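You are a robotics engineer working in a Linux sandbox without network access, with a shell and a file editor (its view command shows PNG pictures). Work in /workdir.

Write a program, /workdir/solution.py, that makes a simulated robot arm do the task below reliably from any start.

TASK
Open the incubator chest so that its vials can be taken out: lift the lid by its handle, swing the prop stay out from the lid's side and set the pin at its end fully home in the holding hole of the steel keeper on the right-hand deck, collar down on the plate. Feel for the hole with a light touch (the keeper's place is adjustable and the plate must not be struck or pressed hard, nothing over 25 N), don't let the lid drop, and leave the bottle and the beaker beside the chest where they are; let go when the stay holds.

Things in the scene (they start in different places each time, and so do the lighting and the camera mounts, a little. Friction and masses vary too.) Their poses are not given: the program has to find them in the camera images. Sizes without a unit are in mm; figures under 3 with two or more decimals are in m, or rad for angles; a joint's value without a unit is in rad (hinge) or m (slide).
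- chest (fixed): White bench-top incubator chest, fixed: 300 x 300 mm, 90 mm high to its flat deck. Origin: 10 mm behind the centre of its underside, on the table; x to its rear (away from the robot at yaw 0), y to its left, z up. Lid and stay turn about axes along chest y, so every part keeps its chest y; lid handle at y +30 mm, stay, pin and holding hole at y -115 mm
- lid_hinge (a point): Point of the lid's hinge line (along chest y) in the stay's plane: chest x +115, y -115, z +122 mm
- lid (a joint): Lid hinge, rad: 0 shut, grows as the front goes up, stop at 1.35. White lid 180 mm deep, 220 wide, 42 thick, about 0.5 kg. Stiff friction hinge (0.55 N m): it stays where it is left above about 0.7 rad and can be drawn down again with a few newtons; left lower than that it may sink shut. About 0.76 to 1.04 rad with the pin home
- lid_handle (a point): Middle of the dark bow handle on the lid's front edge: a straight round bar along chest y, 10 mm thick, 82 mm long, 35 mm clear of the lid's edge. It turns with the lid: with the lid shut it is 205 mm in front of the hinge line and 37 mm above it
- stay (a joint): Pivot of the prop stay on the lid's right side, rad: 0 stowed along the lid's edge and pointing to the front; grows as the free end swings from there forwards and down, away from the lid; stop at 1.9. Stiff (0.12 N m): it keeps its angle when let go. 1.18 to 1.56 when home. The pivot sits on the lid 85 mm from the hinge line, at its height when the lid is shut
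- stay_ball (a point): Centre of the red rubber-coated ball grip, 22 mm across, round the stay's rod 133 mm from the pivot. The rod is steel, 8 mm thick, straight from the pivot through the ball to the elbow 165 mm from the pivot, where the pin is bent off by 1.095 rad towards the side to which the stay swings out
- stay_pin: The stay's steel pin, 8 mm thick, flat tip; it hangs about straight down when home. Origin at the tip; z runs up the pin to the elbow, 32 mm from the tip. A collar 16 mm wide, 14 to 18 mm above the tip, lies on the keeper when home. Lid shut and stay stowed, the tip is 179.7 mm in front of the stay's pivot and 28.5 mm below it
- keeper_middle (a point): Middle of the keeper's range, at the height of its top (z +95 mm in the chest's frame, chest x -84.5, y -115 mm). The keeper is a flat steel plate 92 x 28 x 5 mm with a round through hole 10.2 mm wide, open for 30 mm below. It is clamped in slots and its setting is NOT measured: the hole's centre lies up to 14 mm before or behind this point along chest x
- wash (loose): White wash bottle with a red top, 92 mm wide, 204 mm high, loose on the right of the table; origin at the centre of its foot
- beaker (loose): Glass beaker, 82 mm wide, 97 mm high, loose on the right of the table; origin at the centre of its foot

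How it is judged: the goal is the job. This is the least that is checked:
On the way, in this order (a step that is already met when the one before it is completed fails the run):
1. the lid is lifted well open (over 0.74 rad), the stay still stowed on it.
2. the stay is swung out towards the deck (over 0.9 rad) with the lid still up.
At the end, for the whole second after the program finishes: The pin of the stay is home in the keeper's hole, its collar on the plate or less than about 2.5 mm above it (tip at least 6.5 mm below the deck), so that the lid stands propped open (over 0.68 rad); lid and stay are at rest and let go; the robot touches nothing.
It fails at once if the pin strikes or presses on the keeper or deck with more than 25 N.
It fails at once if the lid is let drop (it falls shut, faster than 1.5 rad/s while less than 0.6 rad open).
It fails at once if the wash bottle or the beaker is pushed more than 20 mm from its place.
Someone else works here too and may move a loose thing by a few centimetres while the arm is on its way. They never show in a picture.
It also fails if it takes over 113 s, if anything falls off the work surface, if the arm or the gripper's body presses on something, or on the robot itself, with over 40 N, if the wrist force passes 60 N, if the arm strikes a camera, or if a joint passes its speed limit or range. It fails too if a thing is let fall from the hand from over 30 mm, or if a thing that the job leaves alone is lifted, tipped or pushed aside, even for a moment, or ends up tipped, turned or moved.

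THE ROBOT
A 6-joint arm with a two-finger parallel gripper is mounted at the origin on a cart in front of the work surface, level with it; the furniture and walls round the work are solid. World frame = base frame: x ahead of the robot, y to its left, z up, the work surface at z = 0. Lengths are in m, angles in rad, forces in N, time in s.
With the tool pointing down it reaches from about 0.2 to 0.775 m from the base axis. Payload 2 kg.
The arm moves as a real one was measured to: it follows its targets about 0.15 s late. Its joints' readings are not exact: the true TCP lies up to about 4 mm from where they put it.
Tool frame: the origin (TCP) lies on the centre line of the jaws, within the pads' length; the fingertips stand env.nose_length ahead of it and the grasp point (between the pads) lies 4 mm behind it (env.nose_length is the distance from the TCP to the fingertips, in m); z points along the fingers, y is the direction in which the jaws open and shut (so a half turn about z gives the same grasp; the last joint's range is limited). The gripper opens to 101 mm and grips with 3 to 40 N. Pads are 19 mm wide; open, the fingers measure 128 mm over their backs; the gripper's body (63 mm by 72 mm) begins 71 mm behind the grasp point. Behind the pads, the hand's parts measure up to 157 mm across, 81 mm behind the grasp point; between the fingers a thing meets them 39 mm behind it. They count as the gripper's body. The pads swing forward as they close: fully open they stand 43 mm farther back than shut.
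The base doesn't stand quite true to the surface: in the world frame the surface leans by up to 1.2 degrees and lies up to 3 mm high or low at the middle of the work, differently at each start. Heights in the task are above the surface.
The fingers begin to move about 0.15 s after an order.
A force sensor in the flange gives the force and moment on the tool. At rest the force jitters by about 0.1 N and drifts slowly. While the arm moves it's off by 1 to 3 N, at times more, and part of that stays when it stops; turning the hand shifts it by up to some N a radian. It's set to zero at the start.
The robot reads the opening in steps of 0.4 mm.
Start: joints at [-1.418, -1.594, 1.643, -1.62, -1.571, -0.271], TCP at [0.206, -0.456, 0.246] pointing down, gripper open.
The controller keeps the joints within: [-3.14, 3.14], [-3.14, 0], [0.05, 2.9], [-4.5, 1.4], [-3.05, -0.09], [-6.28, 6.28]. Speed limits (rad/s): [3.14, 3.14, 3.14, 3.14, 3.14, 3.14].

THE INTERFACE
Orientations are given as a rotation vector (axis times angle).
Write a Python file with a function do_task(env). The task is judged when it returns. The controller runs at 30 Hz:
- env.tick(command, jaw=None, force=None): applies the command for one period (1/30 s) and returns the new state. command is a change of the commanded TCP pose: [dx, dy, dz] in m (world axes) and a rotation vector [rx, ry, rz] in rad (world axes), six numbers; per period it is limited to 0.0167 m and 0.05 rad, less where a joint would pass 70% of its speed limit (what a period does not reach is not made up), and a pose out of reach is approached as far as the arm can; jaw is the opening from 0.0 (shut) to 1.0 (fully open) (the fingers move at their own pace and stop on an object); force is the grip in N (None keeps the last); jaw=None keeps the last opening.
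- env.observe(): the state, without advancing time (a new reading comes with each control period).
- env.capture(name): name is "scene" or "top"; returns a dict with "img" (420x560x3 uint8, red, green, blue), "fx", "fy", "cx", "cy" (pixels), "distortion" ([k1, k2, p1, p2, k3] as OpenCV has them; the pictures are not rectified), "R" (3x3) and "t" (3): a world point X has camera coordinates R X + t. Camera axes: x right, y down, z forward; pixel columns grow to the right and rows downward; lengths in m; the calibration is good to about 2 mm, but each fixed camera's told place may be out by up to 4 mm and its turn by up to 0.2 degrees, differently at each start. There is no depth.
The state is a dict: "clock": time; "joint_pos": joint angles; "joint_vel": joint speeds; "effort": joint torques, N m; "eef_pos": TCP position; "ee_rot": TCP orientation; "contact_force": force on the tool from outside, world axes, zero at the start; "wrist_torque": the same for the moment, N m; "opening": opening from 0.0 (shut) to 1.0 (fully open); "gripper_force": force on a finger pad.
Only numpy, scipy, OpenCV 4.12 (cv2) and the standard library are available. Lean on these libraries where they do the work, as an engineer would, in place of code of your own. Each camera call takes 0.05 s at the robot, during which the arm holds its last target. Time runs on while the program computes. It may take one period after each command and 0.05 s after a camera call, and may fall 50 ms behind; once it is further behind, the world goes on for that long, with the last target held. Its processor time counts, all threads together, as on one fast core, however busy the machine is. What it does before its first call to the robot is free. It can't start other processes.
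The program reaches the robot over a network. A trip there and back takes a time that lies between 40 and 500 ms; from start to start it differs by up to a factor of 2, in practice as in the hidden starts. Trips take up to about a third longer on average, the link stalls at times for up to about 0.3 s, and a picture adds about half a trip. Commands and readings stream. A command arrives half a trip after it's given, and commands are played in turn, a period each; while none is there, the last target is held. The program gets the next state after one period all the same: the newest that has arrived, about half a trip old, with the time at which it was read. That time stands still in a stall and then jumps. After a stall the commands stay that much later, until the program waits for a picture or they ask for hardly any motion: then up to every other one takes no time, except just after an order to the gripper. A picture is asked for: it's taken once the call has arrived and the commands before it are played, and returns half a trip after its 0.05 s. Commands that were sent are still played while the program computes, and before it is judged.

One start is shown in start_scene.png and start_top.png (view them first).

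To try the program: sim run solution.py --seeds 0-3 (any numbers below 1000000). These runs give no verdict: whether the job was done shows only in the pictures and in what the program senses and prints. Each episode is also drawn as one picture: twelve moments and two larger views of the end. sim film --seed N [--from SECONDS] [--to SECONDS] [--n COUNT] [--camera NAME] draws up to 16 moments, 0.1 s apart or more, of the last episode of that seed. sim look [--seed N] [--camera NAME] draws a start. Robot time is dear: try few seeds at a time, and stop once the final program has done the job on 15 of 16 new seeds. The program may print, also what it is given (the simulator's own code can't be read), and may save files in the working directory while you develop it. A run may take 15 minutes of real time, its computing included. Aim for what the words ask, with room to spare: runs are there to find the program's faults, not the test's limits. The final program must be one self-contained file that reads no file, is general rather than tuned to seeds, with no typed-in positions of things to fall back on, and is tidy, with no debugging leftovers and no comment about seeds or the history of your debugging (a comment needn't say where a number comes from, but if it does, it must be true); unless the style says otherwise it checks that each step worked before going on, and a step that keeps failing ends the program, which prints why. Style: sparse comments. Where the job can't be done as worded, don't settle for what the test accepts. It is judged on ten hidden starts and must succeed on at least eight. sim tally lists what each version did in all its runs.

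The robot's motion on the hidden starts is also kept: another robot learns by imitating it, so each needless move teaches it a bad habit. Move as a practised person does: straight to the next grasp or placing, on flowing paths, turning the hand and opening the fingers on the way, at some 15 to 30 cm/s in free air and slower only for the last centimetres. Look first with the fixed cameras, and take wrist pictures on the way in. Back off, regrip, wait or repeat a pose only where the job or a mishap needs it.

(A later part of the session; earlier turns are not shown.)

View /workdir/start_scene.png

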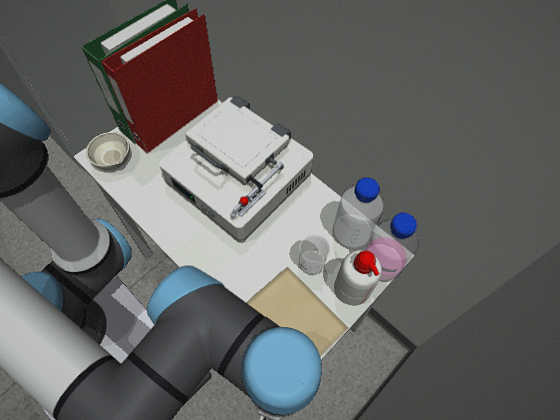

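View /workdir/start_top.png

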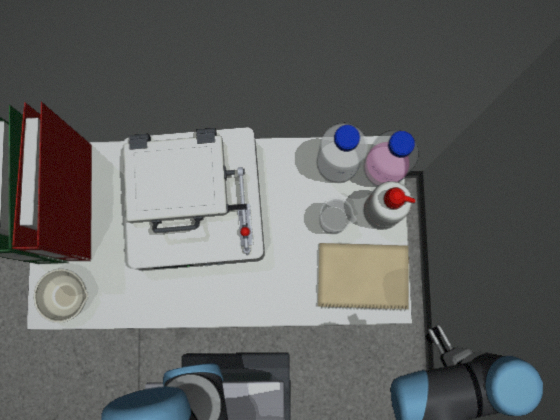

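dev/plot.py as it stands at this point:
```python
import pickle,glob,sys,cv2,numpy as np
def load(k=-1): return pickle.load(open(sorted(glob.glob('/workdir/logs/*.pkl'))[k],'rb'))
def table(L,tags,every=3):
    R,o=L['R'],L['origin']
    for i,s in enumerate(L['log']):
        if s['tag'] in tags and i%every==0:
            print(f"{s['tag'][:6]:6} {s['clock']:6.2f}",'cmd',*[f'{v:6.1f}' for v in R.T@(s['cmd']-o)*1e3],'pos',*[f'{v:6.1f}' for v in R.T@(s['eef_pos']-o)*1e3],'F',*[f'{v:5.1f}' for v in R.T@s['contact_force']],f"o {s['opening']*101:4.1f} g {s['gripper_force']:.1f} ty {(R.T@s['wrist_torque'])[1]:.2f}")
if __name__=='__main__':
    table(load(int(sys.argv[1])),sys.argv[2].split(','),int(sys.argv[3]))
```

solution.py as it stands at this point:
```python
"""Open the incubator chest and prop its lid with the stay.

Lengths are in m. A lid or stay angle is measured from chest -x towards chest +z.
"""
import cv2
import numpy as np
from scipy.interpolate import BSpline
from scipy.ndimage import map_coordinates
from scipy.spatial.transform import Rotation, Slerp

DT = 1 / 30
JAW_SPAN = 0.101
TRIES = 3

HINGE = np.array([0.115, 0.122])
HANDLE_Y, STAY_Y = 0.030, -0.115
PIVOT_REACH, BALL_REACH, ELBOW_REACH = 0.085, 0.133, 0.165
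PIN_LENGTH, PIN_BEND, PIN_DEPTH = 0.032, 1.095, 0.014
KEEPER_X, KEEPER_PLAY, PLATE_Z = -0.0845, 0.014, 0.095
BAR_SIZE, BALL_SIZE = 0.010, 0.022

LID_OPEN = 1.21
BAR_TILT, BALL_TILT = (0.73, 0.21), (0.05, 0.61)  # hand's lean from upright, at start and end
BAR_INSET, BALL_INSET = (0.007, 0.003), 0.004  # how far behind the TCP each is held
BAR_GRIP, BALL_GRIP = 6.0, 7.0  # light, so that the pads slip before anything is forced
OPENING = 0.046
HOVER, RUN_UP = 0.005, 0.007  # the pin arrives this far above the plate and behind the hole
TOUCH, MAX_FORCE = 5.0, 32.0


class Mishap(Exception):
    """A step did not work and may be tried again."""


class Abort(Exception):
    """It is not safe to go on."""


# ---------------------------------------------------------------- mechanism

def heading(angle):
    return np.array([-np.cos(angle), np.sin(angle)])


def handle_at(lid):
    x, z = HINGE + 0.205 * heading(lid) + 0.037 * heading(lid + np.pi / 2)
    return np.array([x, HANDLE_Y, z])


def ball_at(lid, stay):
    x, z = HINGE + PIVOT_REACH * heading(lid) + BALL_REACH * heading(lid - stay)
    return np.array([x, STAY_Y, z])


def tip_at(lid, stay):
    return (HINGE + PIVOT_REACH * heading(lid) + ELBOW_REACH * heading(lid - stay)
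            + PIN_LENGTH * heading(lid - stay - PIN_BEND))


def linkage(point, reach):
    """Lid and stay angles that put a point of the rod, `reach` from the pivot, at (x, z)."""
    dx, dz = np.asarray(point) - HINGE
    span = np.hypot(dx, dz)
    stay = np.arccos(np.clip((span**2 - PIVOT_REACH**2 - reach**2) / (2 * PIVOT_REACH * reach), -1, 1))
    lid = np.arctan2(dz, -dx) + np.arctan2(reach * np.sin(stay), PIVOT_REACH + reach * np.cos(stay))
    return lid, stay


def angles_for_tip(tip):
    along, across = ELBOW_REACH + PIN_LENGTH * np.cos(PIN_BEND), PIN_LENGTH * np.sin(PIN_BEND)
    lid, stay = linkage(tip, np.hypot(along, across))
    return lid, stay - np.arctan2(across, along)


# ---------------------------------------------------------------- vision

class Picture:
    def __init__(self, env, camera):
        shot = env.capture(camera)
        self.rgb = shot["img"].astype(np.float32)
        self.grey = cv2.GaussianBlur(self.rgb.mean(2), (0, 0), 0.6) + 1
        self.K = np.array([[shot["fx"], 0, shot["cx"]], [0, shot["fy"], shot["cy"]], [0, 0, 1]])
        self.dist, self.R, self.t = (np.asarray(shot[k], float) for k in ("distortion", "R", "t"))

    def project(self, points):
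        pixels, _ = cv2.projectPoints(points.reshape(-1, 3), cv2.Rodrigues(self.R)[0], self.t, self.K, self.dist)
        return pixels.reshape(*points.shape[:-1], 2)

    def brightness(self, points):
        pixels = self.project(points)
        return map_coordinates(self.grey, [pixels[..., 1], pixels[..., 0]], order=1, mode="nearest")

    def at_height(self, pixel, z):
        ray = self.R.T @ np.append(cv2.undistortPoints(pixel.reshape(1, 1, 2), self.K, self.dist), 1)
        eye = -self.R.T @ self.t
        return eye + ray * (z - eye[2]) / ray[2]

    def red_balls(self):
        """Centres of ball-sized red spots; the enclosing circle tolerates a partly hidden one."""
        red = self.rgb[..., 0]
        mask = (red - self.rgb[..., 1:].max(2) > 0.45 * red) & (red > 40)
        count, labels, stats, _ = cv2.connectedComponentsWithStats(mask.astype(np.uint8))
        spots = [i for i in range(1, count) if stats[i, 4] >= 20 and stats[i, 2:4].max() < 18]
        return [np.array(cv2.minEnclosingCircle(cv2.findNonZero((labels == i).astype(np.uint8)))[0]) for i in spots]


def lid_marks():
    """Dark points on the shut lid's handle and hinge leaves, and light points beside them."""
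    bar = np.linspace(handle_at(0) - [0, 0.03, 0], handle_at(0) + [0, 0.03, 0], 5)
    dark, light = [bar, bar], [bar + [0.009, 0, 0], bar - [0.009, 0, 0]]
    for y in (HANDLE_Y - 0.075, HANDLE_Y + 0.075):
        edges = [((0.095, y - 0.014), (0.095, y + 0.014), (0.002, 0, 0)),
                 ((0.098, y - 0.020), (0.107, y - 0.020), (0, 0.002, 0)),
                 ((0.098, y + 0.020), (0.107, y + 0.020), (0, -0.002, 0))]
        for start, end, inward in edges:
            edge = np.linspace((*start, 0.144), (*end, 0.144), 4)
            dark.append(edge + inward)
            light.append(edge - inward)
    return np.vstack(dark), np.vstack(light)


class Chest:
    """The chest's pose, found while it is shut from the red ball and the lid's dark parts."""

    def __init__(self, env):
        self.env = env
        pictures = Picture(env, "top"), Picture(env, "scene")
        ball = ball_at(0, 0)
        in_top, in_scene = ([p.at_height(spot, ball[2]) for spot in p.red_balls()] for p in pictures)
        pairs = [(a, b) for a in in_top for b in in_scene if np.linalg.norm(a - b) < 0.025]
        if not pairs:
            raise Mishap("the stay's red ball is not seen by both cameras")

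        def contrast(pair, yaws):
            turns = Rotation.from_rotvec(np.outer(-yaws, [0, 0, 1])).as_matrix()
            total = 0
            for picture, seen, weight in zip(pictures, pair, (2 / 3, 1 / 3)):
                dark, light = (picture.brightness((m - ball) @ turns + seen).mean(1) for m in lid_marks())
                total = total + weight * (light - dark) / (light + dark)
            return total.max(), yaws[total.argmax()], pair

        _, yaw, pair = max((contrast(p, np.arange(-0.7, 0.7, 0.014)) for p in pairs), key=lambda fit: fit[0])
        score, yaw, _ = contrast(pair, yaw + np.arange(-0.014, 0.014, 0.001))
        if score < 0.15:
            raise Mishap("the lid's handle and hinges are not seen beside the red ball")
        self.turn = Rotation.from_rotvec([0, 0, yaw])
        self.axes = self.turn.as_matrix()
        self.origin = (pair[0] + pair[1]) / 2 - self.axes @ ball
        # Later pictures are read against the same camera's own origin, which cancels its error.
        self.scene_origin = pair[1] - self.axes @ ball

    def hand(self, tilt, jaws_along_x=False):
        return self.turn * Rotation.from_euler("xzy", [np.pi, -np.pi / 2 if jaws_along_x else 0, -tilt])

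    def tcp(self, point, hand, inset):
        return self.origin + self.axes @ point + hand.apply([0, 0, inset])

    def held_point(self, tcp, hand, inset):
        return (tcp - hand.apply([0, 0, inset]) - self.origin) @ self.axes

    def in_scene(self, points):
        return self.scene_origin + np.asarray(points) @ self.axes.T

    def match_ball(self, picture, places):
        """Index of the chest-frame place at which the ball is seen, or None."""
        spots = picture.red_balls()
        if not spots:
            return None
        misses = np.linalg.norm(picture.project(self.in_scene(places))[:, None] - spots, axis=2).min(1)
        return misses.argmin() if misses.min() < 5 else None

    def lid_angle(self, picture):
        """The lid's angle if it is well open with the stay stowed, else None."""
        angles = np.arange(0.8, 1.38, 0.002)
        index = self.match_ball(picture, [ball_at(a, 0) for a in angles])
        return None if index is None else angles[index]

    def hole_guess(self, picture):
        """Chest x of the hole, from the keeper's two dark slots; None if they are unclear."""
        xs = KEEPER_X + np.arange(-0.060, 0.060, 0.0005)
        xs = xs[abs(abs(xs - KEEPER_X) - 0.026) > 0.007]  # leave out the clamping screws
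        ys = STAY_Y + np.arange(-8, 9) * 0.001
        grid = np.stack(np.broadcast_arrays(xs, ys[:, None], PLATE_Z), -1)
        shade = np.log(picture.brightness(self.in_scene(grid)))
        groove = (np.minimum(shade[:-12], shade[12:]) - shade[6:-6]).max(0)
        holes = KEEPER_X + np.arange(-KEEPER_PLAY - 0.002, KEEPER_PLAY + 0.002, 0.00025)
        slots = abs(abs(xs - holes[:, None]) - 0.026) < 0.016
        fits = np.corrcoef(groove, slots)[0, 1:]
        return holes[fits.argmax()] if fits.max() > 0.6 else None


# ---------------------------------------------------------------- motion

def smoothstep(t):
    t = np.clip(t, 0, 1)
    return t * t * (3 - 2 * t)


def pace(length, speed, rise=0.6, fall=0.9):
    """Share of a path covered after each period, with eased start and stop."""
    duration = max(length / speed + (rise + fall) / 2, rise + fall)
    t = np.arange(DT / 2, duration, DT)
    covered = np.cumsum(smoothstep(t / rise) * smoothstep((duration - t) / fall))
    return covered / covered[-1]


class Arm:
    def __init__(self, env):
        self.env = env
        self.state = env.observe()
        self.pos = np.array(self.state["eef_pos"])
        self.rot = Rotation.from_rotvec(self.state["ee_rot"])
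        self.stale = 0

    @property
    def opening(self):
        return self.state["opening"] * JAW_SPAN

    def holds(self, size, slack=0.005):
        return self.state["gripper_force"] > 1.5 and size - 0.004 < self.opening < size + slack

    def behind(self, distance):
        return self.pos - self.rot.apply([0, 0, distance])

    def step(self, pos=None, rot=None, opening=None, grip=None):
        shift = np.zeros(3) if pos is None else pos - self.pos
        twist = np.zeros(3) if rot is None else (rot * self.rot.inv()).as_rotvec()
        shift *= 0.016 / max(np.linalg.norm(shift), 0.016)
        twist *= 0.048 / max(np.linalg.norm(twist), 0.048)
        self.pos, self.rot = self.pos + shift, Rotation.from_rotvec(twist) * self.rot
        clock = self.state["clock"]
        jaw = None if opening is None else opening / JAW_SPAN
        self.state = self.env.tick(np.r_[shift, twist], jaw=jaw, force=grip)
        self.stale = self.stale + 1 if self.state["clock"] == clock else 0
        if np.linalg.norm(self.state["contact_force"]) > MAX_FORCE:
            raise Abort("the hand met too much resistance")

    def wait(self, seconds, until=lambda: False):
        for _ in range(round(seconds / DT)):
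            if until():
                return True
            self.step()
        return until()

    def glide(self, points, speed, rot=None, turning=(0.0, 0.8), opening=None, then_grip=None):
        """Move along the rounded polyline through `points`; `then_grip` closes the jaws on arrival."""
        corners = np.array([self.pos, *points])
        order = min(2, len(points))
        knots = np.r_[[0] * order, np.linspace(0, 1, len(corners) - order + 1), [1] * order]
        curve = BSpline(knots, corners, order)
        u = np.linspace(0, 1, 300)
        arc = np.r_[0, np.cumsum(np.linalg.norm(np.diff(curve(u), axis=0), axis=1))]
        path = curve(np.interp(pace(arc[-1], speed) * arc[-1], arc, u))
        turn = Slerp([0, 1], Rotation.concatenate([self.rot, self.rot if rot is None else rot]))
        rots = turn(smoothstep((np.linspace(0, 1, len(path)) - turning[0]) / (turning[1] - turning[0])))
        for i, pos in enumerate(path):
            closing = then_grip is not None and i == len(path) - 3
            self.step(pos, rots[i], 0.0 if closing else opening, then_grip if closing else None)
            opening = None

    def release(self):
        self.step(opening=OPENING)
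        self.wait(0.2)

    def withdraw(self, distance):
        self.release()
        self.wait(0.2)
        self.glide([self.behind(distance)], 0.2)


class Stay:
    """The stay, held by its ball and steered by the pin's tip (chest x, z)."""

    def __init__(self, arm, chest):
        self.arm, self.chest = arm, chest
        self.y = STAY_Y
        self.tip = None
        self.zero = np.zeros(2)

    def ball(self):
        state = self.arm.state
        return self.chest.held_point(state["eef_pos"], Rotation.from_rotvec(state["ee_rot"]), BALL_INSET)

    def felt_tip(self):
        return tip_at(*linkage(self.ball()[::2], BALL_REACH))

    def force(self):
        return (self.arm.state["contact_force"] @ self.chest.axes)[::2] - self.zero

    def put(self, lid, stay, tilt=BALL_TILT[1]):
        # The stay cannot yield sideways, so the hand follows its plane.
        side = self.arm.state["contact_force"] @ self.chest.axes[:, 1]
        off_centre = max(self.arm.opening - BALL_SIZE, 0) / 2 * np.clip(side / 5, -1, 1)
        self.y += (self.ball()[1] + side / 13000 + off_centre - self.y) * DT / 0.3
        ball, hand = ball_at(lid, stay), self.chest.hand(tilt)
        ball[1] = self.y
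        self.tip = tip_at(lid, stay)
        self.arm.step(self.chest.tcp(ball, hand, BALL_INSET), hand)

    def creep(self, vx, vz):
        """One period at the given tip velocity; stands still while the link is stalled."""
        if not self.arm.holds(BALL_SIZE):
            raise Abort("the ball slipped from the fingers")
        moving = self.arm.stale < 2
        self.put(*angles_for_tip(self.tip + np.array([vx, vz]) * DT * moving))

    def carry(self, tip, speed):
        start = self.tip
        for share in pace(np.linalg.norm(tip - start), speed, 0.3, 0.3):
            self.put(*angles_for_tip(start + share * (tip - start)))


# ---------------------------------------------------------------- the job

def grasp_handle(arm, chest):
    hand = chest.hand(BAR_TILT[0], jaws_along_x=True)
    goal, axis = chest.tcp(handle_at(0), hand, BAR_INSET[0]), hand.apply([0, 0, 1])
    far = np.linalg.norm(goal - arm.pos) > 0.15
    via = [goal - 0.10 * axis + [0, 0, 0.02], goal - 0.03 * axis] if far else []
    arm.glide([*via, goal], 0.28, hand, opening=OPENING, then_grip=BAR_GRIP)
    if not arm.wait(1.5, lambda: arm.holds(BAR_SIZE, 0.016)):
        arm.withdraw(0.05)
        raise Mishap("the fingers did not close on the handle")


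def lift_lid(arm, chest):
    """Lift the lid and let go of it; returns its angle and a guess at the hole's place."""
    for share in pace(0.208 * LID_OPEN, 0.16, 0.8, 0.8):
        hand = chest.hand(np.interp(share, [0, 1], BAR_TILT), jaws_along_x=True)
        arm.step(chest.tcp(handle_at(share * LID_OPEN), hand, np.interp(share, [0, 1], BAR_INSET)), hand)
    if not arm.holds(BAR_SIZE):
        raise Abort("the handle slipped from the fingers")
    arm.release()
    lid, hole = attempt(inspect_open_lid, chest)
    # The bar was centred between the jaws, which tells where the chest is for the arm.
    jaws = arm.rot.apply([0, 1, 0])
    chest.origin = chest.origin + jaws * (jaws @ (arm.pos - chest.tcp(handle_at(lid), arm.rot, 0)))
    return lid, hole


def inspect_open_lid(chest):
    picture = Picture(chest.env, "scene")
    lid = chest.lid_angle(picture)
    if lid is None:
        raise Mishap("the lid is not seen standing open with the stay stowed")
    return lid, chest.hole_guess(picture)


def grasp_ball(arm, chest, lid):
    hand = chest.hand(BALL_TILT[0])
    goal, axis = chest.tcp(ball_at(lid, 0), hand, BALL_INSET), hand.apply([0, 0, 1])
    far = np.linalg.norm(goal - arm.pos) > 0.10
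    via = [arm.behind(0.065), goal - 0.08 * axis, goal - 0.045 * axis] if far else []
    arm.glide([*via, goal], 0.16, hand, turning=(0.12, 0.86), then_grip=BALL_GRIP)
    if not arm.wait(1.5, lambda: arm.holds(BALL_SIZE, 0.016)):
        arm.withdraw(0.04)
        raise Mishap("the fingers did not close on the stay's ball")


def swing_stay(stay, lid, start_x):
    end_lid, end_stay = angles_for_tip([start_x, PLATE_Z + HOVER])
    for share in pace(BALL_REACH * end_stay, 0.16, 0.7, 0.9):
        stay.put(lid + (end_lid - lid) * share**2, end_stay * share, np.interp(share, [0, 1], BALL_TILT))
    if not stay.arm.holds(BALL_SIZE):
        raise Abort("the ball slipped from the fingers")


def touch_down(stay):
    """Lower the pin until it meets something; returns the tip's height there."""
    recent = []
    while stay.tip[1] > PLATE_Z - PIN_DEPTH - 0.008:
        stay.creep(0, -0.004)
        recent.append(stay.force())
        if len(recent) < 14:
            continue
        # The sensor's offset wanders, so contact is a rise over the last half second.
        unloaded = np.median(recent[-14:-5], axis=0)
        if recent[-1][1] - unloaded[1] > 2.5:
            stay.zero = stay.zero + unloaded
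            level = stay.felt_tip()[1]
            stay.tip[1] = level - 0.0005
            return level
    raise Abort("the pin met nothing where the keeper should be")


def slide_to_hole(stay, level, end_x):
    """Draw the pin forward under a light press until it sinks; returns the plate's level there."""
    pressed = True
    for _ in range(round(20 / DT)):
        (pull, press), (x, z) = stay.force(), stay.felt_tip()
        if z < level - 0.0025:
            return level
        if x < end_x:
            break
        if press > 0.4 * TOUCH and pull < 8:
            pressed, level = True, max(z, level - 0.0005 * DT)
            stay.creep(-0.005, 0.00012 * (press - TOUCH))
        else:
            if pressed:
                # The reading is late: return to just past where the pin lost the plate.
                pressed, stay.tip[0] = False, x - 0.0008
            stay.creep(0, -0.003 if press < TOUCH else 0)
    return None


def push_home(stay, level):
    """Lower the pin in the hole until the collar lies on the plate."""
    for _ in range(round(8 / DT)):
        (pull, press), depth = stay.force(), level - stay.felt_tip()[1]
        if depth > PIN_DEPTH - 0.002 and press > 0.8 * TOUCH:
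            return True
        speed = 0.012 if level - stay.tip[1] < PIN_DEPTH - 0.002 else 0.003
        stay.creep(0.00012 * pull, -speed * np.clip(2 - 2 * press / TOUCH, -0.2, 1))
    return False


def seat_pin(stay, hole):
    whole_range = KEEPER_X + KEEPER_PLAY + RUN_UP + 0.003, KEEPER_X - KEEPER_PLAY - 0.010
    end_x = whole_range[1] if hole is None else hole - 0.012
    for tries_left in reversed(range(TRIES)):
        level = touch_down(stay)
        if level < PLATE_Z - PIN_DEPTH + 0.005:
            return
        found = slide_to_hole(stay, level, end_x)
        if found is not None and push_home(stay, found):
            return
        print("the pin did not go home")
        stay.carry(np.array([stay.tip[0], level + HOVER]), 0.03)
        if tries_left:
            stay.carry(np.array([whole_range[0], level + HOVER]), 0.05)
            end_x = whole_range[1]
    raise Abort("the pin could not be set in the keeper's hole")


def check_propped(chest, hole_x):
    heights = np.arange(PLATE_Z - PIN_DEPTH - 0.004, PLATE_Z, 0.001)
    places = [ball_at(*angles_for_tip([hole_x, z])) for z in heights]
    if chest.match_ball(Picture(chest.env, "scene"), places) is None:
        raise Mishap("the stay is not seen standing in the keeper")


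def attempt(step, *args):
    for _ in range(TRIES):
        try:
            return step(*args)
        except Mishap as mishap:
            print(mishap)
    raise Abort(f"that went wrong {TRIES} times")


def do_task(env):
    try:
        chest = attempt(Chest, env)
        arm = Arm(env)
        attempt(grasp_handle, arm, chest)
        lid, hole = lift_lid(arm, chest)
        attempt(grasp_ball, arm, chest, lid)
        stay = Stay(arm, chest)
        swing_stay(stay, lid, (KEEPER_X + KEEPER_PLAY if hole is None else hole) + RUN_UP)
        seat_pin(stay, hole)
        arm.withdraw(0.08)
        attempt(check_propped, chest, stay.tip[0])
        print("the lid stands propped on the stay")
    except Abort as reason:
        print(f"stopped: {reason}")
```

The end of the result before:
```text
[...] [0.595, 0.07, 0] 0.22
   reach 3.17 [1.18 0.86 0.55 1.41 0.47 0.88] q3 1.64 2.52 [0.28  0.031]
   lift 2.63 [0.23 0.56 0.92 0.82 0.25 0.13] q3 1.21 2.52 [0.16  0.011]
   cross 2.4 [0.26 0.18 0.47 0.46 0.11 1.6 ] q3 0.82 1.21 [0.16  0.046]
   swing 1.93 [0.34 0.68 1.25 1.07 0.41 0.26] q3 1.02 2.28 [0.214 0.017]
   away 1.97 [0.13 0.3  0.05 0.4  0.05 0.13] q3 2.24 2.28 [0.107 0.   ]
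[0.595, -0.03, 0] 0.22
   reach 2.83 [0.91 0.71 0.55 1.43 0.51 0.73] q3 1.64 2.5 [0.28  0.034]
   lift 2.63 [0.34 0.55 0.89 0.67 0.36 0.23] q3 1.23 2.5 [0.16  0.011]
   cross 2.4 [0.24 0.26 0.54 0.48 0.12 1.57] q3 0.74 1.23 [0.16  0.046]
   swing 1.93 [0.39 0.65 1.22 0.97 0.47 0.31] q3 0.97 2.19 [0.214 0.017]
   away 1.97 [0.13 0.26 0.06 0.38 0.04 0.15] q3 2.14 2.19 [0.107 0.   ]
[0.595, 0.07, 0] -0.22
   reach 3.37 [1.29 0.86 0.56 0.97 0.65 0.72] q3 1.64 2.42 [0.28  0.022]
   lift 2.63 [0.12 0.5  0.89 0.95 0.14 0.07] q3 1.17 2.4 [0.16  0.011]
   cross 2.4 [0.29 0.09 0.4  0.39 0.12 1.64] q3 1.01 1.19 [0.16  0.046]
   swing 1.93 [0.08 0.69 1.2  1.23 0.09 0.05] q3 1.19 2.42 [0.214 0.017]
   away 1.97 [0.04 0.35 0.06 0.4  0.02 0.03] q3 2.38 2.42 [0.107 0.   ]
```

```bash
cd /workdir; sed -i 's/via = \[goal - 0.10 \* axis + \[0, 0, 0.02\], goal - 0.03 \* axis\]/via = [goal - 0.06 * axis + [0, 0, 0.04], goal - 0.04 * axis]/; s/turning=(0.0, 0.8)/turning=(0.0, 0.9)/' solution.py; (cd dev; python3 off.py | grep reach); cat > dev/r.sh <<'E'
cd /workdir; cat solution.py dev/wrap.py > dev/t.py; sim run dev/t.py --seeds $1
E
sh dev/r.sh 3
cat > dev/plot.py <<'E'
import pickle,glob,sys,cv2,numpy as np
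sys.path.insert(0,'/workdir')
from solution import *
def load(k=-1): return pickle.load(open(sorted(glob.glob('/workdir/logs/*.pkl'))[k],'rb'))
def felt(L,s):
    b=L['R'].T@(s['eef_pos']-Rotation.from_rotvec(s['ee_rot']).apply([0,0,BALL_INSET])-s['origin'])
    return tip_at(*linkage(b[::2],BALL_REACH))
def table(L,tags,every=3):
    R=L['R']
    for i,s in enumerate(L['log']):
        o=s['origin']
        if any(s['tag'].startswith(t) for t in tags) and i%every==0:
            a,b=(R.T@(s['cmd']-o)*1e3,R.T@(s['eef_pos']-o)*1e3)
            if s['tip'] is not None: a[::2]=s['tip']*1e3; b[::2]=felt(L,s)*1e3
            print(f"{s['tag'][:5]:5} {s['clock']:5.2f} c",*[f'{v:.1f}' for v in a],'p',*[f'{v:.1f}' for v in b],'F',*[f'{v:.1f}' for v in R.T@s['contact_force']],f"o {s['opening']*101:.1f}")
if __name__=='__main__':
    table(load(int(sys.argv[1])),sys.argv[2].split(','),int(sys.argv[3]))
E
python3 dev/plot.py -1 lift,swing 5;python3 dev/plot.py -1 touch,slide,push 3
```

```text
   reach 2.8 [1.17 0.69 0.67 1.32 0.39 0.74] q3 1.64 2.66 [0.28  0.027]
   reach 2.87 [1.09 0.67 0.65 1.33 0.45 0.73] q3 1.64 2.64 [0.28 0.03]
   reach 3.0 [1.42 0.73 0.61 1.19 0.71 0.83] q3 1.64 2.61 [0.28  0.022]
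   reach 3.17 [0.93 0.63 0.51 1.15 0.33 0.45] q3 1.64 2.52 [0.28  0.027]
   reach 2.83 [0.74 0.55 0.54 1.12 0.41 0.47] q3 1.64 2.5 [0.28  0.031]
   reach 3.33 [1.1  0.7  0.52 1.08 0.51 0.56] q3 1.64 2.4 [0.28 0.02]
seed 3: ran (23.15 s)
  peaks (forces smoothed over 0.04 s; joint_speed as a share of its limit): {'wrist_N': 23.17, 'joint_speed': 0.51}
  printed:
    the lid stands propped on the stay
    [ 0.534 -0.011  0.001] 1.4 {'lift_lid': [(np.float64(1.1980000000000004), np.float64(-0.09475))], 'touch_down': [np.float64(0.09256832065197793)], 'slide_to_hole': [np.float64(0.09217987789367453)], 'push_home': [True]}
seed 3 drawn, picture: /workdir/pics/film_14_3.png
1 run
lift_  4.10 c -85.2 30.0 154.3 p -85.5 30.0 153.5 F -10.4 0.9 3.7 o 9.6
lift_  4.27 c -84.4 30.0 159.2 p -85.5 30.0 153.5 F -10.0 0.9 3.5 o 9.6
lift_  4.43 c -81.8 30.0 171.4 p -85.6 30.0 153.9 F -0.9 -1.4 -5.0 o 9.6
lift_  4.59 c -75.9 30.0 190.9 p -84.9 30.0 158.3 F -3.6 -1.1 -4.9 o 9.6
lift_  4.77 c -65.8 30.0 214.4 p -82.3 30.0 170.2 F -18.3 0.6 -2.6 o 9.6
lift_  4.92 c -52.3 30.0 237.3 p -76.9 29.9 188.1 F -21.7 1.2 -0.3 o 11.1
lift_  5.10 c -36.1 30.0 258.3 p -66.5 29.9 212.6 F -22.8 0.7 3.9 o 13.3
lift_  5.27 c -17.2 30.0 277.1 p -53.1 29.9 235.9 F -15.0 0.3 2.4 o 14.0
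lift_  5.43 c 3.9 30.0 293.2 p -36.8 29.9 257.2 F -12.1 0.5 3.5 o 14.0
lift_  5.59 c 26.8 30.0 306.5 p -19.0 29.8 275.4 F -10.1 0.2 2.8 o 9.6
lift_  5.77 c 49.0 30.0 315.9 p 3.0 29.9 292.8 F -10.0 0.3 4.9 o 9.6
lift_  5.93 c 65.8 30.0 321.1 p 25.8 29.9 306.2 F -7.4 1.5 4.3 o 9.6
lift_  6.10 c 75.0 30.0 323.3 p 47.6 30.0 315.6 F -6.3 0.5 4.1 o 9.6
lift_  6.27 c 77.8 30.0 323.9 p 64.3 30.1 320.9 F -5.7 1.6 3.8 o 9.6
lift_  6.43 c 77.9 30.0 323.9 p 73.8 30.1 323.2 F -5.0 0.6 3.6 o 9.6
swing  9.94 c -9.4 -113.9 357.2 p -7.7 -113.6 358.2 F -4.2 10.5 6.7 o 22.5
swing 10.11 c -18.6 -113.3 351.3 p -7.7 -113.6 358.2 F -4.2 10.5 6.4 o 22.5
swing 10.27 c -37.8 -112.9 336.4 p -8.2 -113.1 357.9 F -3.8 9.4 8.2 o 21.8
swing 10.44 c -62.7 -112.6 309.9 p -13.7 -112.7 355.0 F -4.4 6.2 7.6 o 21.4
swing 10.61 c -84.8 -112.5 274.5 p -28.9 -112.7 344.6 F -3.3 4.1 6.1 o 21.4
swing 10.78 c -99.7 -112.4 233.6 p -52.1 -112.7 322.0 F -1.8 3.6 0.8 o 21.4
swing 10.94 c -105.8 -112.4 189.5 p -75.4 -112.6 289.7 F 2.4 1.5 -2.2 o 21.0
swing 11.11 c -103.1 -112.5 149.7 p -93.3 -112.7 251.2 F 1.4 1.3 -0.8 o 21.0
swing 11.28 c -96.1 -112.5 121.3 p -103.0 -112.7 208.1 F 1.0 1.8 -0.9 o 21.0
swing 11.44 c -90.2 -112.5 105.6 p -103.7 -112.7 166.1 F 0.0 2.3 0.0 o 21.0
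swing 11.61 c -87.9 -112.5 100.4 p -98.5 -112.7 132.9 F 0.6 1.8 -0.2 o 21.0
touch 11.74 c -87.7 -112.5 99.9 p -93.5 -112.6 115.4 F 0.4 1.7 -0.3 o 21.0
touch 11.84 c -87.7 -112.5 99.5 p -90.6 -112.5 107.2 F 0.2 1.0 -0.3 o 21.0
touch 11.94 c -87.7 -112.5 99.1 p -88.8 -112.5 102.8 F 0.3 0.9 0.4 o 21.0
touch 12.04 c -87.7 -112.5 98.7 p -88.0 -112.5 100.9 F -0.2 0.2 0.5 o 21.0
touch 12.14 c -87.7 -112.5 98.3 p -87.7 -112.5 100.1 F 0.2 0.2 0.6 o 21.0
touch 12.24 c -87.7 -112.5 97.9 p -87.7 -112.5 99.6 F 0.1 0.0 0.7 o 21.0
touch 12.34 c -87.7 -112.5 97.5 p -87.6 -112.5 99.2 F 0.4 -0.2 0.6 o 21.0
touch 12.43 c -87.7 -112.5 97.1 p -87.6 -112.5 98.9 F 0.9 -0.1 0.5 o 21.0
touch 12.54 c -87.7 -112.5 96.7 p -87.6 -112.5 98.5 F 1.4 0.2 0.5 o 21.0
touch 12.64 c -87.7 -112.5 96.3 p -87.6 -112.5 98.1 F 2.2 -0.2 0.3 o 21.0
touch 12.74 c -87.7 -112.5 95.9 p -87.5 -112.5 97.7 F 2.3 -0.0 0.3 o 21.0
touch 12.84 c -87.7 -112.5 95.5 p -87.5 -112.5 97.4 F 2.7 0.2 0.5 o 21.0
touch 12.94 c -87.7 -112.5 95.1 p -87.5 -112.5 97.0 F 3.5 0.1 0.3 o 21.0
touch 13.04 c -87.7 -112.5 94.7 p -87.5 -112.5 96.6 F 3.7 0.0 0.2 o 21.0
touch 13.14 c -87.7 -112.5 94.3 p -87.5 -112.5 96.2 F 3.6 0.1 0.1 o 21.0
touch 13.24 c -87.7 -112.5 93.9 p -87.5 -112.5 95.8 F 3.6 -0.1 0.2 o 21.0
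touch 13.34 c -87.7 -112.5 93.5 p -87.5 -112.5 95.4 F 3.6 -0.1 0.3 o 21.0
touch 13.44 c -87.7 -112.5 93.1 p -87.5 -112.5 95.0 F 3.9 0.0 0.1 o 21.0
touch 13.54 c -87.7 -112.5 92.7 p -87.5 -112.5 94.6 F 3.6 0.1 -0.0 o 21.0
touch 13.64 c -87.7 -112.5 92.3 p -87.5 -112.5 94.2 F 4.1 0.2 0.3 o 21.0
touch 13.74 c -87.7 -112.5 91.9 p -87.5 -112.5 93.8 F 3.8 -0.1 0.4 o 21.0
touch 13.83 c -87.7 -112.5 91.5 p -87.5 -112.5 93.5 F 3.9 0.1 0.5 o 21.0
touch 13.93 c -87.7 -112.5 91.1 p -87.5 -112.5 93.1 F 3.7 0.0 0.4 o 21.0
touch 14.04 c -87.7 -112.5 90.7 p -87.4 -112.5 92.7 F 3.2 0.3 1.7 o 21.0
slide 14.13 c -87.9 -112.5 92.1 p -87.4 -112.6 92.5 F 1.4 1.1 4.5 o 21.0
slide 14.24 c -88.4 -112.5 92.1 p -87.3 -112.6 92.4 F -0.3 1.8 7.3 o 21.0
slide 14.34 c -88.9 -112.5 92.1 p -87.2 -112.6 92.2 F -1.6 2.5 9.8 o 21.0
slide 14.44 c -89.4 -112.5 92.2 p -87.3 -112.6 92.3 F 0.3 1.9 6.7 o 21.0
slide 14.53 c -88.4 -112.5 92.1 p -87.7 -112.5 92.6 F 3.8 0.6 1.7 o 21.0
slide 14.64 c -88.4 -112.5 91.8 p -88.2 -112.5 92.6 F 3.5 -0.1 0.6 o 21.0
slide 14.74 c -88.4 -112.5 91.5 p -88.8 -112.5 92.7 F 3.4 0.2 0.3 o 21.0
slide 14.84 c -88.4 -112.5 91.2 p -88.8 -112.5 92.6 F 0.3 0.1 1.3 o 21.0
slide 14.94 c -88.7 -112.5 91.0 p -88.5 -112.6 92.4 F -7.0 1.8 6.3 o 21.0
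slide 15.04 c -89.2 -112.5 91.1 p -88.3 -112.6 92.2 F -9.7 2.4 9.0 o 21.0
slide 15.14 c -89.7 -112.4 91.1 p -88.2 -112.6 92.1 F -10.2 3.0 10.8 o 21.0
slide 15.23 c -90.2 -112.4 91.2 p -88.3 -112.7 92.1 F -9.5 2.6 11.2 o 21.0
slide 15.34 c -90.7 -112.4 91.3 p -88.5 -112.6 92.1 F -2.6 1.5 8.3 o 21.0
slide 15.44 c -91.2 -112.5 91.3 p -88.9 -112.6 92.2 F 3.5 0.2 4.9 o 21.0
slide 15.53 c -91.7 -112.5 91.3 p -89.3 -112.5 92.3 F 4.4 0.1 4.1 o 21.0
slide 15.64 c -92.2 -112.5 91.3 p -89.8 -112.5 92.3 F 4.6 0.4 4.2 o 21.0
slide 15.74 c -92.7 -112.5 91.2 p -90.3 -112.5 92.3 F 4.9 0.4 3.7 o 21.0
slide 15.84 c -93.2 -112.5 91.2 p -90.8 -112.5 92.3 F 4.8 0.2 3.8 o 21.0
slide 15.94 c -93.7 -112.5 91.2 p -91.3 -112.5 92.3 F 4.7 0.2 3.8 o 21.0
slide 16.04 c -94.2 -112.5 91.2 p -91.8 -112.5 92.3 F 4.4 0.1 3.9 o 21.0
slide 16.14 c -94.7 -112.5 91.2 p -92.3 -112.6 92.2 F 4.3 0.2 3.9 o 21.0
slide 16.24 c -95.2 -112.5 91.1 p -92.8 -112.6 92.2 F 4.8 0.4 3.8 o 21.0
slide 16.34 c -95.7 -112.5 91.1 p -93.5 -112.5 91.9 F 4.1 -0.5 -0.3 o 21.0
slide 16.44 c -94.3 -112.5 90.8 p -94.0 -112.5 91.6 F 4.1 -0.3 0.0 o 21.0
slide 16.53 c -94.3 -112.5 90.5 p -94.5 -112.5 91.6 F 4.0 -0.3 -0.1 o 21.0
slide 16.64 c -94.3 -112.5 90.2 p -94.9 -112.5 91.6 F 3.3 -0.1 0.0 o 21.0
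slide 16.74 c -94.3 -112.5 89.9 p -94.6 -112.5 91.2 F -0.5 -0.1 -0.1 o 21.0
slide 16.84 c -94.3 -112.5 89.6 p -94.3 -112.5 90.8 F -0.6 0.3 -0.3 o 21.0
slide 16.94 c -94.3 -112.5 89.3 p -94.2 -112.5 90.6 F -0.5 0.8 0.2 o 21.0
slide 17.04 c -94.3 -112.5 89.0 p -94.2 -112.6 90.3 F -0.1 0.3 0.4 o 21.0
slide 17.14 c -94.3 -112.5 88.7 p -94.2 -112.6 90.0 F 0.4 0.4 0.0 o 21.0
slide 17.24 c -94.3 -112.5 88.4 p -94.1 -112.6 89.8 F 0.9 -0.0 0.3 o 21.0
push_ 17.34 c -94.3 -112.5 87.5 p -94.1 -112.6 89.5 F 1.3 0.1 0.4 o 21.0
push_ 17.44 c -94.3 -112.5 86.3 p -94.1 -112.6 89.2 F 1.5 0.1 0.5 o 21.0
push_ 17.54 c -94.3 -112.5 85.1 p -94.1 -112.6 89.0 F 2.1 0.0 0.2 o 21.0
push_ 17.63 c -94.4 -112.6 83.9 p -94.0 -112.6 88.5 F 3.2 -0.2 0.3 o 21.0
push_ 17.74 c -94.4 -112.6 82.7 p -94.0 -112.6 87.6 F 3.9 0.2 0.4 o 21.0
push_ 17.83 c -94.4 -112.6 81.5 p -94.0 -112.6 86.5 F 3.8 0.2 0.4 o 21.0
push_ 17.93 c -94.4 -112.6 80.3 p -94.0 -112.6 85.3 F 4.0 0.0 0.3 o 21.0
push_ 18.04 c -94.4 -112.6 79.7 p -94.0 -112.6 84.0 F 3.6 -0.5 0.4 o 21.0
push_ 18.14 c -94.4 -112.6 79.4 p -94.0 -112.6 82.8 F 4.0 -0.7 0.4 o 21.0
push_ 18.24 c -94.3 -112.6 79.1 p -94.0 -112.6 81.6 F 4.2 -0.4 0.5 o 21.0
push_ 18.34 c -94.3 -112.6 78.8 p -94.1 -112.6 80.7 F 4.0 -0.2 0.6 o 21.0
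push_ 18.43 c -94.3 -112.6 78.5 p -94.0 -112.6 80.2 F 4.0 -0.3 0.6 o 21.0
push_ 18.54 c -94.3 -112.6 78.2 p -94.0 -112.6 79.8 F 3.8 -0.3 0.5 o 21.0
push_ 18.64 c -94.3 -112.6 77.9 p -94.0 -112.6 79.5 F 3.9 -0.2 0.4 o 21.0
push_ 18.73 c -94.3 -112.6 77.6 p -94.0 -112.6 79.2 F 4.0 0.1 0.4 o 21.0
push_ 18.84 c -94.3 -112.6 77.3 p -94.0 -112.6 78.9 F 3.7 0.2 0.4 o 21.0
push_ 18.94 c -94.3 -112.6 77.0 p -94.0 -112.6 78.6 F 3.9 0.0 0.6 o 21.0
push_ 19.04 c -94.3 -112.6 76.7 p -94.0 -112.6 78.3 F 2.8 0.4 2.1 o 21.0
push_ 19.13 c -94.4 -112.6 76.5 p -93.9 -112.6 78.2 F 1.2 1.2 4.4 o 21.0
```

View /workdir/pics/film_14_3.png

```bash
cd /workdir; python3 dev/plot.py -1 grasp_h,after 3 | tail -42;  python3 dev/plot.py -1 grasp_b 3
```

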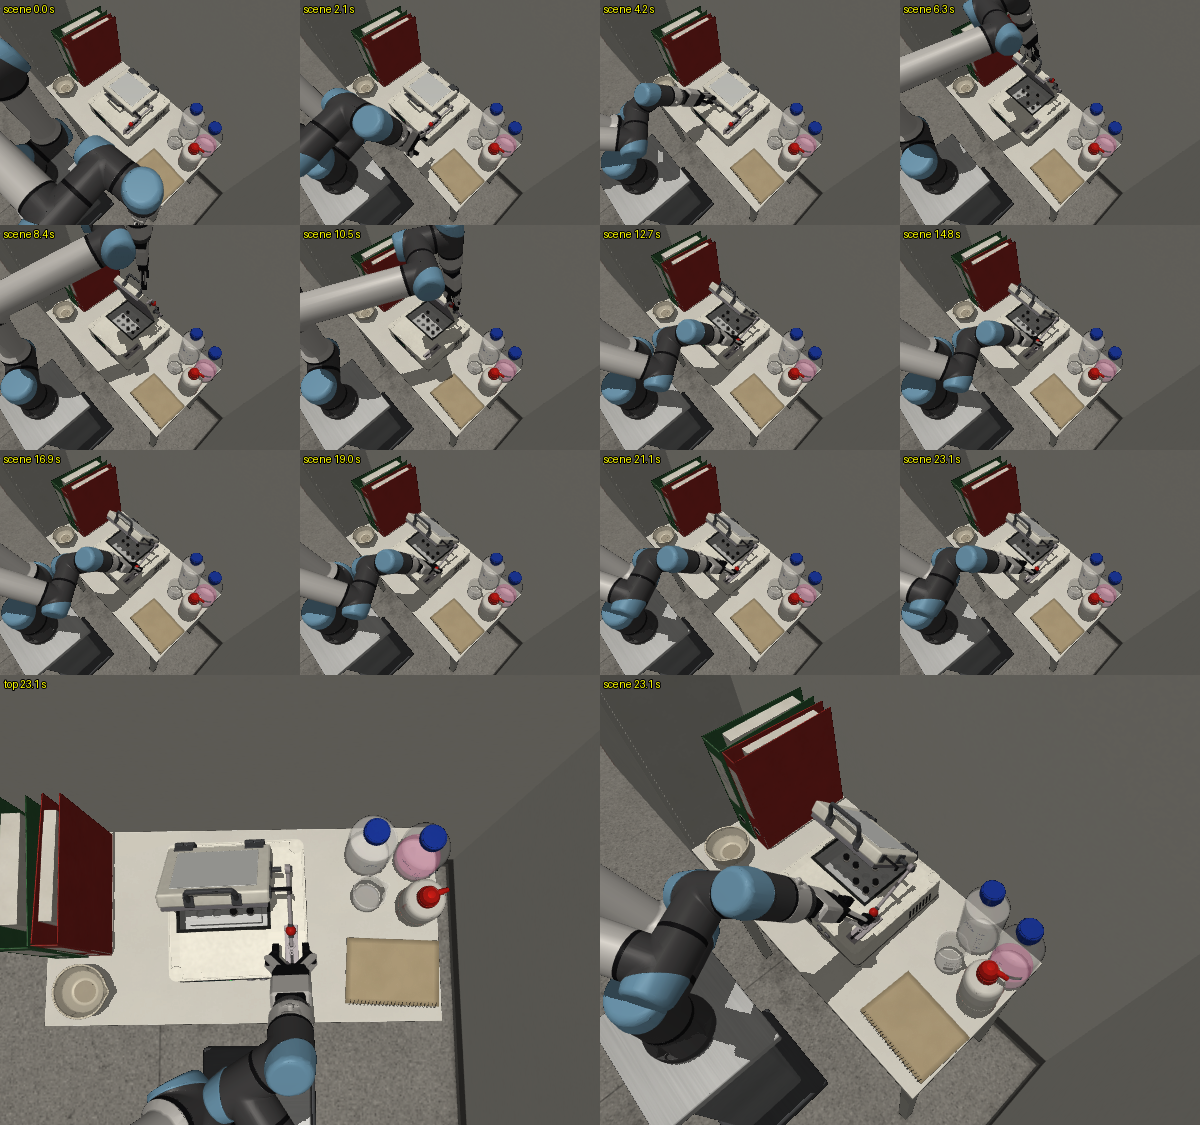

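```text
grasp  1.70 c -240.4 -224.4 240.7 p -279.6 -310.5 243.6 F 0.3 -0.6 1.1 o 46.1
grasp  1.80 c -228.7 -198.9 239.7 p -268.0 -285.0 243.0 F 0.0 -1.2 -0.2 o 46.1
grasp  1.90 c -217.0 -173.5 238.6 p -256.4 -259.6 242.2 F -0.1 -1.5 -1.2 o 46.1
grasp  2.00 c -205.3 -148.1 237.3 p -244.7 -234.1 241.3 F -0.6 -0.4 0.8 o 46.1
grasp  2.09 c -193.5 -122.8 235.9 p -234.0 -210.8 240.5 F -0.5 -1.1 0.4 o 46.1
grasp  2.20 c -181.7 -97.4 234.3 p -221.2 -183.3 239.3 F -0.3 -0.2 -0.0 o 46.1
grasp  2.30 c -169.9 -72.1 232.4 p -209.5 -158.0 238.1 F 0.9 -1.2 -0.0 o 46.1
grasp  2.40 c -157.9 -46.9 230.0 p -197.6 -132.7 236.7 F -0.3 -1.4 1.7 o 46.1
grasp  2.50 c -145.9 -21.8 227.1 p -185.7 -107.5 235.1 F -0.4 -1.6 0.1 o 46.1
grasp  2.60 c -133.8 2.9 223.1 p -173.8 -82.4 233.1 F -0.0 -0.7 -0.7 o 46.1
grasp  2.70 c -122.1 25.2 216.4 p -161.9 -57.4 230.8 F 0.3 -0.5 -0.9 o 46.1
grasp  2.80 c -114.0 30.0 197.0 p -149.9 -32.7 227.8 F -0.2 -1.5 -0.1 o 46.1
grasp  2.90 c -105.3 30.0 180.1 p -137.9 -8.3 223.9 F -0.9 -0.6 -0.6 o 46.1
grasp  3.00 c -97.1 30.0 168.1 p -126.3 13.6 217.2 F -0.5 0.6 1.1 o 46.1
grasp  3.10 c -90.9 30.0 160.3 p -116.7 24.8 202.8 F -1.7 -0.1 0.6 o 46.1
grasp  3.20 c -87.2 30.0 155.9 p -108.0 28.2 186.6 F -0.3 -0.5 0.3 o 46.1
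grasp  3.30 c -85.6 30.0 154.1 p -100.0 29.2 173.4 F 0.1 -0.8 0.0 o 46.1
grasp  3.40 c -85.3 30.0 153.8 p -93.6 29.7 164.0 F -0.6 -0.9 0.1 o 46.1
grasp  3.50 c -85.3 30.0 153.8 p -89.2 29.9 158.2 F -0.2 -0.9 0.3 o 46.1
grasp  3.60 c -85.3 30.0 153.8 p -86.7 30.0 155.2 F -0.6 -0.4 0.5 o 46.1
grasp  3.70 c -85.3 30.0 153.8 p -85.8 30.0 154.1 F -0.5 -0.7 0.2 o 40.9
grasp  3.80 c -85.3 30.0 153.8 p -85.5 30.0 153.8 F -0.4 -0.5 0.4 o 28.4
grasp  3.90 c -85.3 30.0 153.8 p -85.4 30.0 153.8 F -0.5 -0.4 0.6 o 15.5
after 19.24 c -94.4 -112.6 76.5 p -93.9 -112.6 78.1 F -0.7 1.7 7.5 o 21.0
after 19.34 c -94.4 -112.6 76.5 p -93.8 -112.7 78.0 F -2.0 2.2 9.5 o 21.0
after 19.44 c -94.4 -112.6 76.5 p -93.8 -112.7 77.9 F -3.0 2.8 11.5 o 21.0
after 19.54 c -94.4 -112.6 76.5 p -94.2 -112.6 77.0 F -0.9 0.1 -0.5 o 26.2
after 19.64 c -94.4 -112.6 76.5 p -94.4 -112.6 76.5 F -1.2 -0.1 0.1 o 38.7
after 19.74 c -94.4 -112.6 76.5 p -94.4 -112.6 76.5 F -0.9 -0.0 -0.2 o 46.1
after 19.84 c -94.4 -112.6 76.5 p -94.4 -112.6 76.5 F -0.9 0.1 -0.2 o 46.1
after 19.93 c -94.4 -112.6 76.5 p -94.5 -112.5 76.5 F -1.2 0.2 -0.1 o 46.1
after 20.04 c -94.4 -112.6 76.5 p -95.3 -112.5 77.5 F -1.2 0.1 -0.6 o 46.1
after 20.14 c -94.4 -112.6 76.5 p -97.7 -112.5 80.2 F -1.1 -0.0 -1.5 o 46.1
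after 20.23 c -94.4 -112.6 76.5 p -101.8 -112.5 84.8 F -1.4 0.3 -1.2 o 46.1
after 20.33 c -94.4 -112.6 76.5 p -108.4 -112.6 92.6 F -1.4 0.4 -1.3 o 46.1
after 20.44 c -94.4 -112.6 76.5 p -117.5 -112.6 103.8 F -1.0 -0.1 -1.4 o 46.1
after 20.54 c -94.4 -112.6 76.5 p -126.9 -112.7 116.1 F -0.4 -0.3 -0.6 o 46.1
after 20.64 c -94.4 -112.6 76.5 p -136.3 -112.7 129.3 F -1.2 0.3 -1.2 o 46.1
after 20.74 c -94.4 -112.6 76.5 p -145.7 -112.8 144.1 F -1.9 -0.5 -0.9 o 46.1
after 20.84 c -94.4 -112.6 76.5 p -149.0 -112.7 156.4 F -0.9 -0.3 -0.5 o 46.1
after 20.94 c -94.4 -112.6 76.5 p -148.2 -112.7 161.4 F -0.7 0.4 -0.4 o 46.1
after 21.03 c -94.4 -112.6 76.5 p -147.7 -112.7 164.7 F -1.0 0.3 -0.7 o 46.1
grasp  6.94 c 75.4 30.0 323.4 p 75.4 30.0 323.4 F -0.6 -0.4 0.1 o 41.3
grasp  7.04 c 75.2 30.0 324.3 p 75.4 30.0 323.4 F -0.4 -0.5 -0.1 o 46.1
grasp  7.13 c 74.5 29.9 327.8 p 75.4 30.0 323.4 F -0.4 -0.4 -0.1 o 46.1
grasp  7.24 c 72.8 29.3 335.0 p 75.4 30.0 323.5 F -0.1 -0.4 -0.2 o 46.1
grasp  7.32 c 70.2 27.3 345.7 p 75.3 30.0 324.0 F -0.5 -0.4 -0.6 o 46.1
grasp  7.44 c 66.5 22.4 358.6 p 74.5 29.9 327.3 F -0.2 -0.5 -1.1 o 46.1
grasp  7.54 c 62.2 13.6 371.1 p 73.5 29.5 332.2 F 0.6 -0.6 -0.2 o 46.1
grasp  7.64 c 57.9 1.7 380.8 p 72.3 29.0 336.9 F 0.2 -0.4 -1.3 o 46.1
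grasp  7.73 c 53.9 -12.2 387.5 p 70.1 27.0 345.3 F 0.5 -0.6 -0.8 o 46.1
grasp  7.84 c 50.2 -27.2 391.7 p 66.5 21.6 358.2 F -0.5 -1.0 -0.3 o 46.1
grasp  7.94 c 46.8 -42.7 394.0 p 62.5 13.0 370.0 F -0.3 0.6 0.2 o 46.1
grasp  8.04 c 43.6 -58.3 395.2 p 58.4 1.5 379.5 F -0.2 0.3 -0.2 o 46.1
grasp  8.14 c 40.4 -73.9 395.9 p 54.4 -12.1 386.4 F -0.2 0.3 -0.0 o 46.1
grasp  8.23 c 37.2 -89.6 395.6 p 51.0 -25.5 390.5 F -0.8 0.8 0.3 o 46.1
grasp  8.34 c 34.2 -105.1 393.0 p 47.2 -42.1 393.5 F -0.4 -0.3 0.4 o 46.1
grasp  8.44 c 32.7 -115.0 382.4 p 44.0 -57.6 395.0 F -0.1 0.4 0.1 o 46.1
grasp  8.54 c 33.5 -115.0 367.2 p 40.7 -73.2 395.6 F 0.1 0.3 -0.4 o 46.1
grasp  8.64 c 34.2 -115.0 353.6 p 37.6 -88.9 395.1 F -0.8 1.2 -0.1 o 46.1
grasp  8.73 c 34.7 -115.0 342.1 p 35.1 -102.6 392.1 F -1.0 0.3 -0.2 o 46.1
grasp  8.84 c 35.2 -115.0 333.3 p 33.7 -111.9 381.3 F -1.8 0.1 0.1 o 46.1
grasp  8.94 c 35.5 -115.0 327.0 p 33.8 -114.3 367.8 F -0.4 -0.3 -0.2 o 46.1
grasp  9.04 c 35.7 -115.0 323.2 p 34.3 -114.9 354.7 F -0.9 1.1 -0.5 o 46.1
grasp  9.14 c 35.8 -115.0 321.5 p 34.8 -115.0 343.4 F -0.8 -0.2 -0.4 o 46.1
grasp  9.23 c 35.8 -115.0 321.0 p 35.1 -115.0 335.1 F -1.2 0.4 -0.5 o 46.1
grasp  9.34 c 35.8 -115.0 321.0 p 35.4 -115.0 328.1 F -1.9 -0.1 -0.2 o 46.1
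grasp  9.44 c 35.8 -115.0 321.0 p 35.6 -115.0 324.1 F -1.6 0.1 -0.2 o 46.1
grasp  9.53 c 35.8 -115.0 321.0 p 35.7 -115.0 322.2 F -1.5 0.1 0.3 o 46.1
grasp  9.64 c 35.8 -115.0 321.0 p 35.8 -115.0 321.3 F -1.5 0.3 -0.2 o 40.9
grasp  9.73 c 35.8 -115.0 321.0 p 35.8 -115.0 321.1 F -1.3 0.0 0.0 o 29.5
```

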